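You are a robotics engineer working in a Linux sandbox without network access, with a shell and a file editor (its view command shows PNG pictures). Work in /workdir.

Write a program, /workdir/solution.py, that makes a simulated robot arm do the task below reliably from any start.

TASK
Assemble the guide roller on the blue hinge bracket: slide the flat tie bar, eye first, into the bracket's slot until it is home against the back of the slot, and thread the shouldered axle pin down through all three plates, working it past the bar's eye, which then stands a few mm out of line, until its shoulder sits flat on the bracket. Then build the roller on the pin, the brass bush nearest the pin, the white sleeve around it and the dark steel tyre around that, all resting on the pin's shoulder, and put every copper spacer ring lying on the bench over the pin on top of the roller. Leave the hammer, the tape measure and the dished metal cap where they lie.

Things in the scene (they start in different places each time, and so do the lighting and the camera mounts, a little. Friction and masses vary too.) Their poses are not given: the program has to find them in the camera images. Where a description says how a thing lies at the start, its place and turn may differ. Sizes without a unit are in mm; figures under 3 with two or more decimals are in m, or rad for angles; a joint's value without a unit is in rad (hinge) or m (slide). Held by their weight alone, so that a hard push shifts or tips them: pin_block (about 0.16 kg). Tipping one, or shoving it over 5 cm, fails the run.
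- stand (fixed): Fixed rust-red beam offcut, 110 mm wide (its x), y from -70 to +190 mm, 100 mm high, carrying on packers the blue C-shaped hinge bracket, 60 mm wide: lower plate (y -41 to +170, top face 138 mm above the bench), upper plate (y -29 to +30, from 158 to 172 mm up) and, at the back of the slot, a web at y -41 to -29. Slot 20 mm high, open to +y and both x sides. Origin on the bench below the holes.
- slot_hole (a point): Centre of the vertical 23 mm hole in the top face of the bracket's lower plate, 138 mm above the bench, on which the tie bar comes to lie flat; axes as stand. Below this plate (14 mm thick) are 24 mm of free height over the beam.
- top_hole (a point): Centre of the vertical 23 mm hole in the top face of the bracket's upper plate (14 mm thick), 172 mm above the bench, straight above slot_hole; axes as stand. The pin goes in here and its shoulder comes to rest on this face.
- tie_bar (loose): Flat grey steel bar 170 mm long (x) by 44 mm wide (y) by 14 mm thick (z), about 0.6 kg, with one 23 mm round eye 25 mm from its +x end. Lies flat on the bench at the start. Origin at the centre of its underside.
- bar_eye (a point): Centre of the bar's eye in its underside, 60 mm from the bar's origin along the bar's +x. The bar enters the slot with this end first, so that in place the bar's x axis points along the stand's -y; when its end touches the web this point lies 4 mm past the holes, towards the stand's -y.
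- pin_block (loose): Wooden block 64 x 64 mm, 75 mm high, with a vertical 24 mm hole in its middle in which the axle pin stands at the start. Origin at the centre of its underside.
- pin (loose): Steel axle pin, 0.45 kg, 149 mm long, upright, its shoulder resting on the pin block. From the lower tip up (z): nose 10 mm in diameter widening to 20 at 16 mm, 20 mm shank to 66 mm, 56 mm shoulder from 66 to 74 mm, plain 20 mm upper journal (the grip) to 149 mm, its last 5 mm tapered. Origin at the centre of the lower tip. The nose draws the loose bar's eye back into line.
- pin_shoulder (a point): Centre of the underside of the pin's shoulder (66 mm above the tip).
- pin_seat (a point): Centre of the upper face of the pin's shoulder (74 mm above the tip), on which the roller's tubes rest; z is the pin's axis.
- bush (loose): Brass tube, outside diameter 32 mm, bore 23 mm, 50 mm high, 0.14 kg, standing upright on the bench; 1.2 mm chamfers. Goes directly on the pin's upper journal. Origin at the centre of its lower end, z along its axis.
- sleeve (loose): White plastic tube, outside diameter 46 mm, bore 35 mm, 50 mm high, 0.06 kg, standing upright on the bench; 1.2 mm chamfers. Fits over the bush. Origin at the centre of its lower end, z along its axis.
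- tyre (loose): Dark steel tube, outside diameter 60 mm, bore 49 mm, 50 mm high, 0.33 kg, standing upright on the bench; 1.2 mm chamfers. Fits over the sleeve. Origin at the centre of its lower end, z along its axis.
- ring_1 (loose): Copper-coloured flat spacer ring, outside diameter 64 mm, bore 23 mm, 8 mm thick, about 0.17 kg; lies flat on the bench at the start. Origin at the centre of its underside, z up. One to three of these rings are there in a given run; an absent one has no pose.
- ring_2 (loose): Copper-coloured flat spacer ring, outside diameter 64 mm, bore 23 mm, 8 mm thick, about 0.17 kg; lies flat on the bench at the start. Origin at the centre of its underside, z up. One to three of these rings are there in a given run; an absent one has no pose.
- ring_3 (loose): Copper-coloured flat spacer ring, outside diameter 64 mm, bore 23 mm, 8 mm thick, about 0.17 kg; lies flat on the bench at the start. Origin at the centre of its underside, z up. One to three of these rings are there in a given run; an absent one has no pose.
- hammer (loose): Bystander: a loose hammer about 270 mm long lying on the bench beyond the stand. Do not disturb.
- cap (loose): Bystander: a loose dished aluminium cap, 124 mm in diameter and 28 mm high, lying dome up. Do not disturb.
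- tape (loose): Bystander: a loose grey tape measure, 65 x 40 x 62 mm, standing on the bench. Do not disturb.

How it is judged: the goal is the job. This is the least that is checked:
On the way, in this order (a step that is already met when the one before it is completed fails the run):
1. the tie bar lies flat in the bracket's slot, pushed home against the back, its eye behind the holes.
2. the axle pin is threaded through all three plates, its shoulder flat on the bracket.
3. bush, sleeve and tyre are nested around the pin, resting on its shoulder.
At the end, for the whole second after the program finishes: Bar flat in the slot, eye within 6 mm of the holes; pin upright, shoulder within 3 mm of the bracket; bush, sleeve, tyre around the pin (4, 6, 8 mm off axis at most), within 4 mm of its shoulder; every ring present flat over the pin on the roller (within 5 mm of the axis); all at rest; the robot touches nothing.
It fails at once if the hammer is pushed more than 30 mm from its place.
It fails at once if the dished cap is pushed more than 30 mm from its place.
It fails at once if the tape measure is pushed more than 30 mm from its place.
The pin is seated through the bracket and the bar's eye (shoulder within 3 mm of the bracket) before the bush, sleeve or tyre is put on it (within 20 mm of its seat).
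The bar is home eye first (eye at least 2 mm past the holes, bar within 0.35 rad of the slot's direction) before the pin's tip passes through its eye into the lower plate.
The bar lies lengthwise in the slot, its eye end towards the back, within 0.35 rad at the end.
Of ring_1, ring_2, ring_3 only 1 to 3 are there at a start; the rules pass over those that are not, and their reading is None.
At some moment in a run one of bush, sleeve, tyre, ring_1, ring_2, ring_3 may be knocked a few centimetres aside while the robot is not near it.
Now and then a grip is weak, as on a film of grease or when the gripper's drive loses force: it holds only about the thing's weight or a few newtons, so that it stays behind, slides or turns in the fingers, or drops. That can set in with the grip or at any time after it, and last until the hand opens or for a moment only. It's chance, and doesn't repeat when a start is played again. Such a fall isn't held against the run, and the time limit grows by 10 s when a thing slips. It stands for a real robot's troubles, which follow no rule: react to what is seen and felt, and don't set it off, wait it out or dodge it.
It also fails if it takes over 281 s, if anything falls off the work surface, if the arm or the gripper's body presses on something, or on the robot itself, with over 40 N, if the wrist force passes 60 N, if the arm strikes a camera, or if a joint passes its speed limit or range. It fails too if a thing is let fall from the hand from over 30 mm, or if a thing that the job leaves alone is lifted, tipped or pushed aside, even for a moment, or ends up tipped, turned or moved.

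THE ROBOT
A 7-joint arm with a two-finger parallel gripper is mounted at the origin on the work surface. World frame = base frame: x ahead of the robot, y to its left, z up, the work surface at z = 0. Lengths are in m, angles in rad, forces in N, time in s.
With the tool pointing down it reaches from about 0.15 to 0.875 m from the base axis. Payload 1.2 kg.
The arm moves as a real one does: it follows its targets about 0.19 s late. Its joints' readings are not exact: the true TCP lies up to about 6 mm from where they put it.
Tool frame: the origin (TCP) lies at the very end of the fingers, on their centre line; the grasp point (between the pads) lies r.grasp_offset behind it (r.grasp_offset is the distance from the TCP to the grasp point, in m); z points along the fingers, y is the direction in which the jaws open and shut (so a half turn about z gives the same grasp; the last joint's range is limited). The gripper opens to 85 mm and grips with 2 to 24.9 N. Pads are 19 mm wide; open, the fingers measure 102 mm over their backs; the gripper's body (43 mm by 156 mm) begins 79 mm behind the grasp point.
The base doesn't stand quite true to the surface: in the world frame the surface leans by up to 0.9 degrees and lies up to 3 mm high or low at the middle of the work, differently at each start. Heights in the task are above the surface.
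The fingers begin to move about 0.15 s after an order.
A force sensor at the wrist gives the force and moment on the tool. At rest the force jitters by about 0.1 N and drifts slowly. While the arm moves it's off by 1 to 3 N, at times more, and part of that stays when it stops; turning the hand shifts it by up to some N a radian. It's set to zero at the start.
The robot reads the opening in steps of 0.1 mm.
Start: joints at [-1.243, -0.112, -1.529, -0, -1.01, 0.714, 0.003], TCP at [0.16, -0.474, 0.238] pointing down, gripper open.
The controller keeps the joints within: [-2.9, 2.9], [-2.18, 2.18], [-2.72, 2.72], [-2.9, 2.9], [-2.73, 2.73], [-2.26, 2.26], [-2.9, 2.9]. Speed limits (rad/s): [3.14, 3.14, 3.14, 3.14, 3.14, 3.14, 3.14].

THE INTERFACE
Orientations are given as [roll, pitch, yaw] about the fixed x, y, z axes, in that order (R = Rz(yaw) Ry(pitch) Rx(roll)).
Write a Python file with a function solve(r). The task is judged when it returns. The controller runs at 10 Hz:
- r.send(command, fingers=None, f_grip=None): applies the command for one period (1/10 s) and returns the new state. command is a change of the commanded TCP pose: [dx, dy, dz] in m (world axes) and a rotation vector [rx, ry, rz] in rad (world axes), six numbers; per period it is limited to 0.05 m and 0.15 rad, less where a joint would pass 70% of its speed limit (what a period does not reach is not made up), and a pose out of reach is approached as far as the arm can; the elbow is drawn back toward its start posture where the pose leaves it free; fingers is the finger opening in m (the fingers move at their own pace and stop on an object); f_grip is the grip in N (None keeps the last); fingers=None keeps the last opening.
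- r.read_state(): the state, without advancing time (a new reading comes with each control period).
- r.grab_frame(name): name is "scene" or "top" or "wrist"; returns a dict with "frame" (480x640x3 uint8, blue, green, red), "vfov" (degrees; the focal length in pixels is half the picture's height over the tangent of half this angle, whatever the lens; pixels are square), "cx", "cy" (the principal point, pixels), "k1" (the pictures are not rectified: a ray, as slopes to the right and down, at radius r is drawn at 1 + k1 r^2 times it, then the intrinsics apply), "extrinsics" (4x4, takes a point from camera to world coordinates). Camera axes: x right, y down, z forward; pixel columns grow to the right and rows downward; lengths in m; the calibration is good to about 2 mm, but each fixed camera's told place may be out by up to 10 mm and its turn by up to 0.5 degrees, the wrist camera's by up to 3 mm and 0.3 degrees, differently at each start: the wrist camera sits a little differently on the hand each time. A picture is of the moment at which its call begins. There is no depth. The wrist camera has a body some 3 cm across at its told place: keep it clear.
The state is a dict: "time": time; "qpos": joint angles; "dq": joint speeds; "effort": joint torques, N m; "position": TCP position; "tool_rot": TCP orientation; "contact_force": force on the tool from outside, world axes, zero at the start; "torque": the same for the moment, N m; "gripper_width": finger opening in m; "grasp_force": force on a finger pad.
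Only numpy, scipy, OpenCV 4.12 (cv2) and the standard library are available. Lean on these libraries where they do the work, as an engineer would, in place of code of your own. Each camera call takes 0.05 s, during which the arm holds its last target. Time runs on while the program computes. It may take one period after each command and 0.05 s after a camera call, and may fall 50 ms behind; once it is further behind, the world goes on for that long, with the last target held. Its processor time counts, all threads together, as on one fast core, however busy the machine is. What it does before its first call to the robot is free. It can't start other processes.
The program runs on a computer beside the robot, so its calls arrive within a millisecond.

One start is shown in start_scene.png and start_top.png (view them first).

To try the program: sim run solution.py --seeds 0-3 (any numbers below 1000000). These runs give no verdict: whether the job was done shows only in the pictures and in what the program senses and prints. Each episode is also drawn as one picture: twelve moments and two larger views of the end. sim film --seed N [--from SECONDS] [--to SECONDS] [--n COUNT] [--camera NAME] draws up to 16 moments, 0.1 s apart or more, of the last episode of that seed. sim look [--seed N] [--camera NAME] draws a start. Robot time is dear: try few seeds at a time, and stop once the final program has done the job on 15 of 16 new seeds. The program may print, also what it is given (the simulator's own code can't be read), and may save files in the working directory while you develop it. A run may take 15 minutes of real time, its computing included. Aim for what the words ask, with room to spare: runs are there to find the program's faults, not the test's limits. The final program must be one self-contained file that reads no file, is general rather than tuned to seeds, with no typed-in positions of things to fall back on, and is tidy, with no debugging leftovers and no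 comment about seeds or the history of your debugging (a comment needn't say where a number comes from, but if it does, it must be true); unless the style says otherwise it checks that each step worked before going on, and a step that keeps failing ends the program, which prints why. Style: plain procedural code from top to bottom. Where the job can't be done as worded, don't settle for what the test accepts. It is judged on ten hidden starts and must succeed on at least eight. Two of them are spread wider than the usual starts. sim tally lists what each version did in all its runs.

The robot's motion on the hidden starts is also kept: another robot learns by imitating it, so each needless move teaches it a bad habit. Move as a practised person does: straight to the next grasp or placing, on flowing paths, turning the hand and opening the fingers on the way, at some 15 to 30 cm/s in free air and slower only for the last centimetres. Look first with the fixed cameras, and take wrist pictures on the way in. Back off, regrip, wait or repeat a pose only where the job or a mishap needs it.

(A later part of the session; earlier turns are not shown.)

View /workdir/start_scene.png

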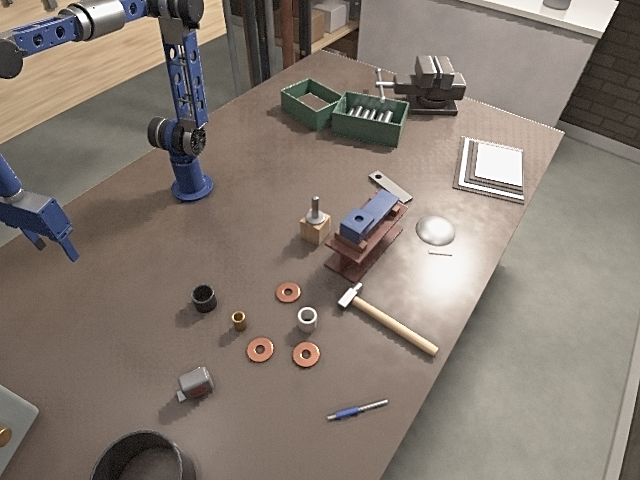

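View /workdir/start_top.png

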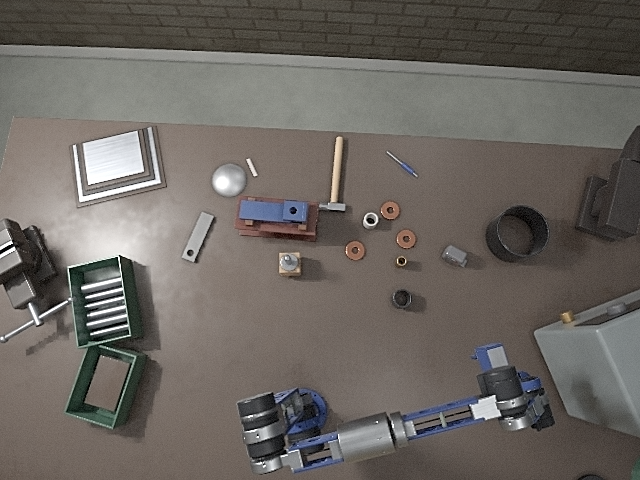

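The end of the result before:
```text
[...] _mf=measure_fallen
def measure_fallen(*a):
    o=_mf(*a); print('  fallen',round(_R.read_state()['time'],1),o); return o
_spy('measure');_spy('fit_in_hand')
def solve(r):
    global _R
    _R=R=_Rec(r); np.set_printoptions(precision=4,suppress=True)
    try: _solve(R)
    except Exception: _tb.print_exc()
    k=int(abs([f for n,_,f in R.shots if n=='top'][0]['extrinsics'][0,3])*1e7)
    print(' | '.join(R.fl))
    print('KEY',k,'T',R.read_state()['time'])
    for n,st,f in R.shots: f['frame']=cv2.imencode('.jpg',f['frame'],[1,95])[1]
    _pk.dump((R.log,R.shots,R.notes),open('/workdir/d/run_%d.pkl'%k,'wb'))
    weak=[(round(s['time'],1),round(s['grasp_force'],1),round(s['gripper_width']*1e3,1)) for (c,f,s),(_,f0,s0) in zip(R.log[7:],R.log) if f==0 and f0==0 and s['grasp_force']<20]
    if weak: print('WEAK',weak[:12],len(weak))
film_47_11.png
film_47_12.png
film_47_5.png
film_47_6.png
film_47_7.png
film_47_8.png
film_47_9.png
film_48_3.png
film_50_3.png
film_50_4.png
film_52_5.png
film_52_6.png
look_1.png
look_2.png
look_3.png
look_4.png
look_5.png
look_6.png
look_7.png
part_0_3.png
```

```bash
cd /workdir && sed -n 290,412p p2.py; cat pics.py show.py rep.py
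```

View /workdir/pics/film_52_5.png

```text
    job.grip = np.array([offset[0], 0.0, offset[2], np.pi * round((thing.pose[3] - job.yaw) / np.pi), 0.0])
    pose, agreement = fit_in_hand(job, shot, job.grip, (0, 1), (6, 3, 2))
    job.grip_seen = pose if agreement > 0.4 else job.grip
    if thing is not job.pin:
        job.grip = job.grip_seen


def tcp_for(job, place, yaw):
    """Where the TCP must be, at this yaw, for the held thing's origin to be at a place."""
    return place[:3] - rotation(yaw, job.pitch) @ (job.grip[:3] * [1, 0, 1])


def let_go(job):
    """Open the fingers just clear of the held thing, and note where it stands."""
    thing, job.held = job.held, None
    origin = job.state["position"] + rotation(job.yaw, job.pitch) @ job.grip[:3]
    thing.pose = np.r_[origin, job.yaw + job.grip[3], 0.0]
    job.opening, job.way_out = min(WIDTH[thing.kind] + 0.016, 0.085), 0.05
    for _ in range(10):
        wait(job, 1)
        if job.state["gripper_width"] > WIDTH[thing.kind] + 0.004:
            break


def pick_up(job, thing, hand_yaw, also=(), via=None):
    """Go to a thing and grip it at hand_yaw(), looking at it, and at the others named, on the way."""
    def aim():
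        centre_of_mass = thing.pose[:3] - 0.0035 * heading(thing.pose[3]) * (thing is job.bar)
        return np.r_[centre_of_mass + GRIP_Z[thing.kind] * UP, thing.pose[3] + turn]

    def look(shot):
        for each in (thing, *also):
            look_at(job, shot, each)

    thing.sights, drop = [], 0.11 if thing is job.bar else 0.075
    for _ in range(TRIES):
        turn = hand_yaw() - thing.pose[3]
        if travel(job, aim, job.way_out, drop, look, thing, opening=opening_for(thing), via=via):
            job.way_out, thing.home = 0.05, thing.pose.copy()
            return grip(job, thing)
        job.way_out, via = 0.0, None
    raise Mishap(f"the {thing.kind} cannot be pinned down in the pictures")


def carry(job, aim, rise, drop, look):
    """Lift the held thing and take it to aim(), gripping afresh if the grip gives way before it is lifted."""
    thing = job.held
    for _ in range(TRIES):
        try:
            return travel(job, aim, rise, drop, look, end_speed=0.025)
        except WeakGrip as why:
            print(f"{job.state['time']:.1f} s: {why}")
            grip(job, thing)
    raise GiveUp(f"the grip on the {thing.kind} keeps giving way")


def put_back(job):
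    """Return the held thing to where it was picked up."""
    home, yaw, deep = job.held.home, job.yaw, SHANK * (job.held is job.pin)
    carry(job, lambda: np.r_[tcp_for(job, home, yaw) + (deep + 0.008) * UP, yaw], job.way_out, 0.04,
          lambda shot: watch_grip(job, shot))
    feed(job, -UP, tcp_for(job, home, yaw), 4.0, 9.0)
    let_go(job)


# ---------------------------------------------------------------- keeping track of things

def new_thing(kind, pose):
    return SimpleNamespace(kind=kind, pose=np.array(pose, float), sights=[], on_bench=True, home=None,
                           raised=BLOCK_Z * (kind == "pin"))


def survey(job):
    """Find everything with the fixed cameras."""
    top, scene = fixed_shot(job, "top"), fixed_shot(job, "scene")
    stand, bar = find_stand(top), find_bar(top)
    if stand is None or bar is None:
        raise GiveUp("the stand or the tie bar is not to be seen")
    job.first_top, job.stand, job.bar = top, new_thing("stand", stand), new_thing("bar", bar)
    job.things = [job.bar]
    for kind in ("pin", *TUBES, "ring"):
        found = [(score, xy) for score, xy in find_round(top, kind)
                 if not covers("bar", bar, xy[None])[0] and not covers("bracket", stand, xy[None])[0]]
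        if kind == "tyre":
            found.sort(key=lambda place: -min(place[0], 1.0) - 1.5 * dark_from_the_side(scene, place[1]))
        found = [place for place in found if place[0] > 0.6][:3] if kind == "ring" else found[:1]
        if not found:
            raise GiveUp(f"no {kind} is to be seen")
        job.things += [new_thing(kind, [*xy, BLOCK_Z * (kind == "pin"), 0, 0]) for _, xy in found]
    job.pin = job.things[1]
    job.block = job.pin.pose[:3] * [1, 1, 0]
    job.clutter = find_clutter(top, [(thing.kind, thing.pose) for thing in (job.stand, *job.things)])


def align_top_camera(job, first_places):
    """Learn the top camera's offset from the things that the wrist camera has seen too."""
    pairs = list(zip((job.stand, *job.things), first_places))
    job.top_shift = np.median([thing.pose[:2] - first for thing, first in pairs if thing.sights], axis=0)
    job.block[:2] += job.top_shift
    for thing, _ in pairs:
        if not thing.sights:
            thing.pose[:2] += job.top_shift


def follow_knocks(job):
    """Note, with the top camera, any tube or ring that has been knocked aside."""
    top = fixed_shot(job, "top")
    for thing in job.things[2:]:
        if thing.on_bench:
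            places = find_round(top, thing.kind, thing.pose[:2] - job.top_shift)
            places = [xy + job.top_shift for score, xy in places if score > 0.7]
            places = [xy for xy in places if not taken_by_twin(job, thing, np.r_[xy, 0])]
            if places and all(np.hypot(*(xy - thing.pose[:2])) > 0.012 for xy in places):
                print(f"{job.state['time']:.1f} s: a {thing.kind} has been knocked aside")
                thing.pose[:2] = places[0]


# ---------------------------------------------------------------- after a slip

def find_on_axis(job, thing, heights):
    """Look for a thing over the bracket's hole, at each of these heights in turn."""
    shot, axis = wrist_shot(job), (job.stand if thing is job.pin else job.pin).pose[:2]
    for z in heights:
import pickle,sys,numpy as np,cv2
log,shots,notes=pickle.load(open(f'd/r{sys.argv[1]}.pkl','rb'));a,b=float(sys.argv[2]),float(sys.argv[3]);N=int(sys.argv[4]) if len(sys.argv)>4 else 12
S=[(s['time'],cv2.imdecode(f['frame'],1)) for n,s,f in shots if a<=s['time']<=b]
S=[S[i] for i in np.unique(np.linspace(0,len(S)-1,N).round().astype(int))]
I=[cv2.resize(cv2.putText(i,'%.2f'%t,(5,25),0,.9,(0,255,255),2),(480,360),interpolation=cv2.INTER_AREA) for t,i in S]
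while len(I)%3: I.append(I[0]*0)
cv2.imwrite('m.png',np.vstack([np.hstack(I[i:i+3]) for i in range(0,len(I),3)]))
import pickle,sys,numpy as np
np.set_printoptions(precision=1,suppress=True,linewidth=200)
log,shots,notes=pickle.load(open(f'd/r{sys.argv[1]}.pkl','rb'));a,b=float(sys.argv[2]),float(sys.argv[3]);mode=sys.argv[4] if len(sys.argv)>4 else 'ln'
ev=[]
if 'l' in mode: ev+=[(s['time'],'%s d%s F%s w%.1f/%.0f g%.0f q7 %.1f'%(s['position']*1e3,(s['position']-c[:3])*1e3,s['contact_force'],s['gripper_width']*1e3,f*1e3,s['grasp_force'],s['qpos'][6])) for c,f,s in log]
if 'n' in mode: ev+=[(n[0],'      '+' '.join(map(str,n[1:]))) for n in notes]
for t,x in sorted(ev,key=lambda e:e[0]):
    if a<=t<=b: print('%.2f'%t,x)
import pickle,sys
from solution import *
np.set_printoptions(precision=1,suppress=True,linewidth=200)
def replay(sd):
    log,shots,notes=pickle.load(open(f'd/r{sd}.pkl','rb'))
    for n,s,f in shots: f['frame']=cv2.imdecode(f['frame'],1)
    job=SimpleNamespace(camera_shift=np.zeros(3),heights={})
    def use(i): job.r=SimpleNamespace(read_state=lambda:shots[i][1],grab_frame=lambda n:shots[i][2] if n=='wrist' else [f for m,_,f in shots if m==n][0])
    use(0);calibrate_wrist_camera(job);survey(job)
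    W=[]
    for i,(n,s,f) in enumerate(shots):
        if n=='wrist': use(i);W.append((s['time'],wrist_shot(job)))
    return job,W
def overlay(shot,edges,pose,z=4,half=90):
    uv=project(shot,edges[:,:3]@rotation(pose[3],pose[4]).T+pose[:3]);c=uv.mean(0).round().astype(int)
    im=cv2.getRectSubPix(shot['frame'],(2*half+1,2*half+1),tuple(map(float,c)));im=cv2.resize(im,None,fx=z,fy=z,interpolation=cv2.INTER_CUBIC)
    for q in (uv-c+half+.5)*z: cv2.circle(im,tuple(q.astype(int)),1,(0,0,255),-1)
    return im
```

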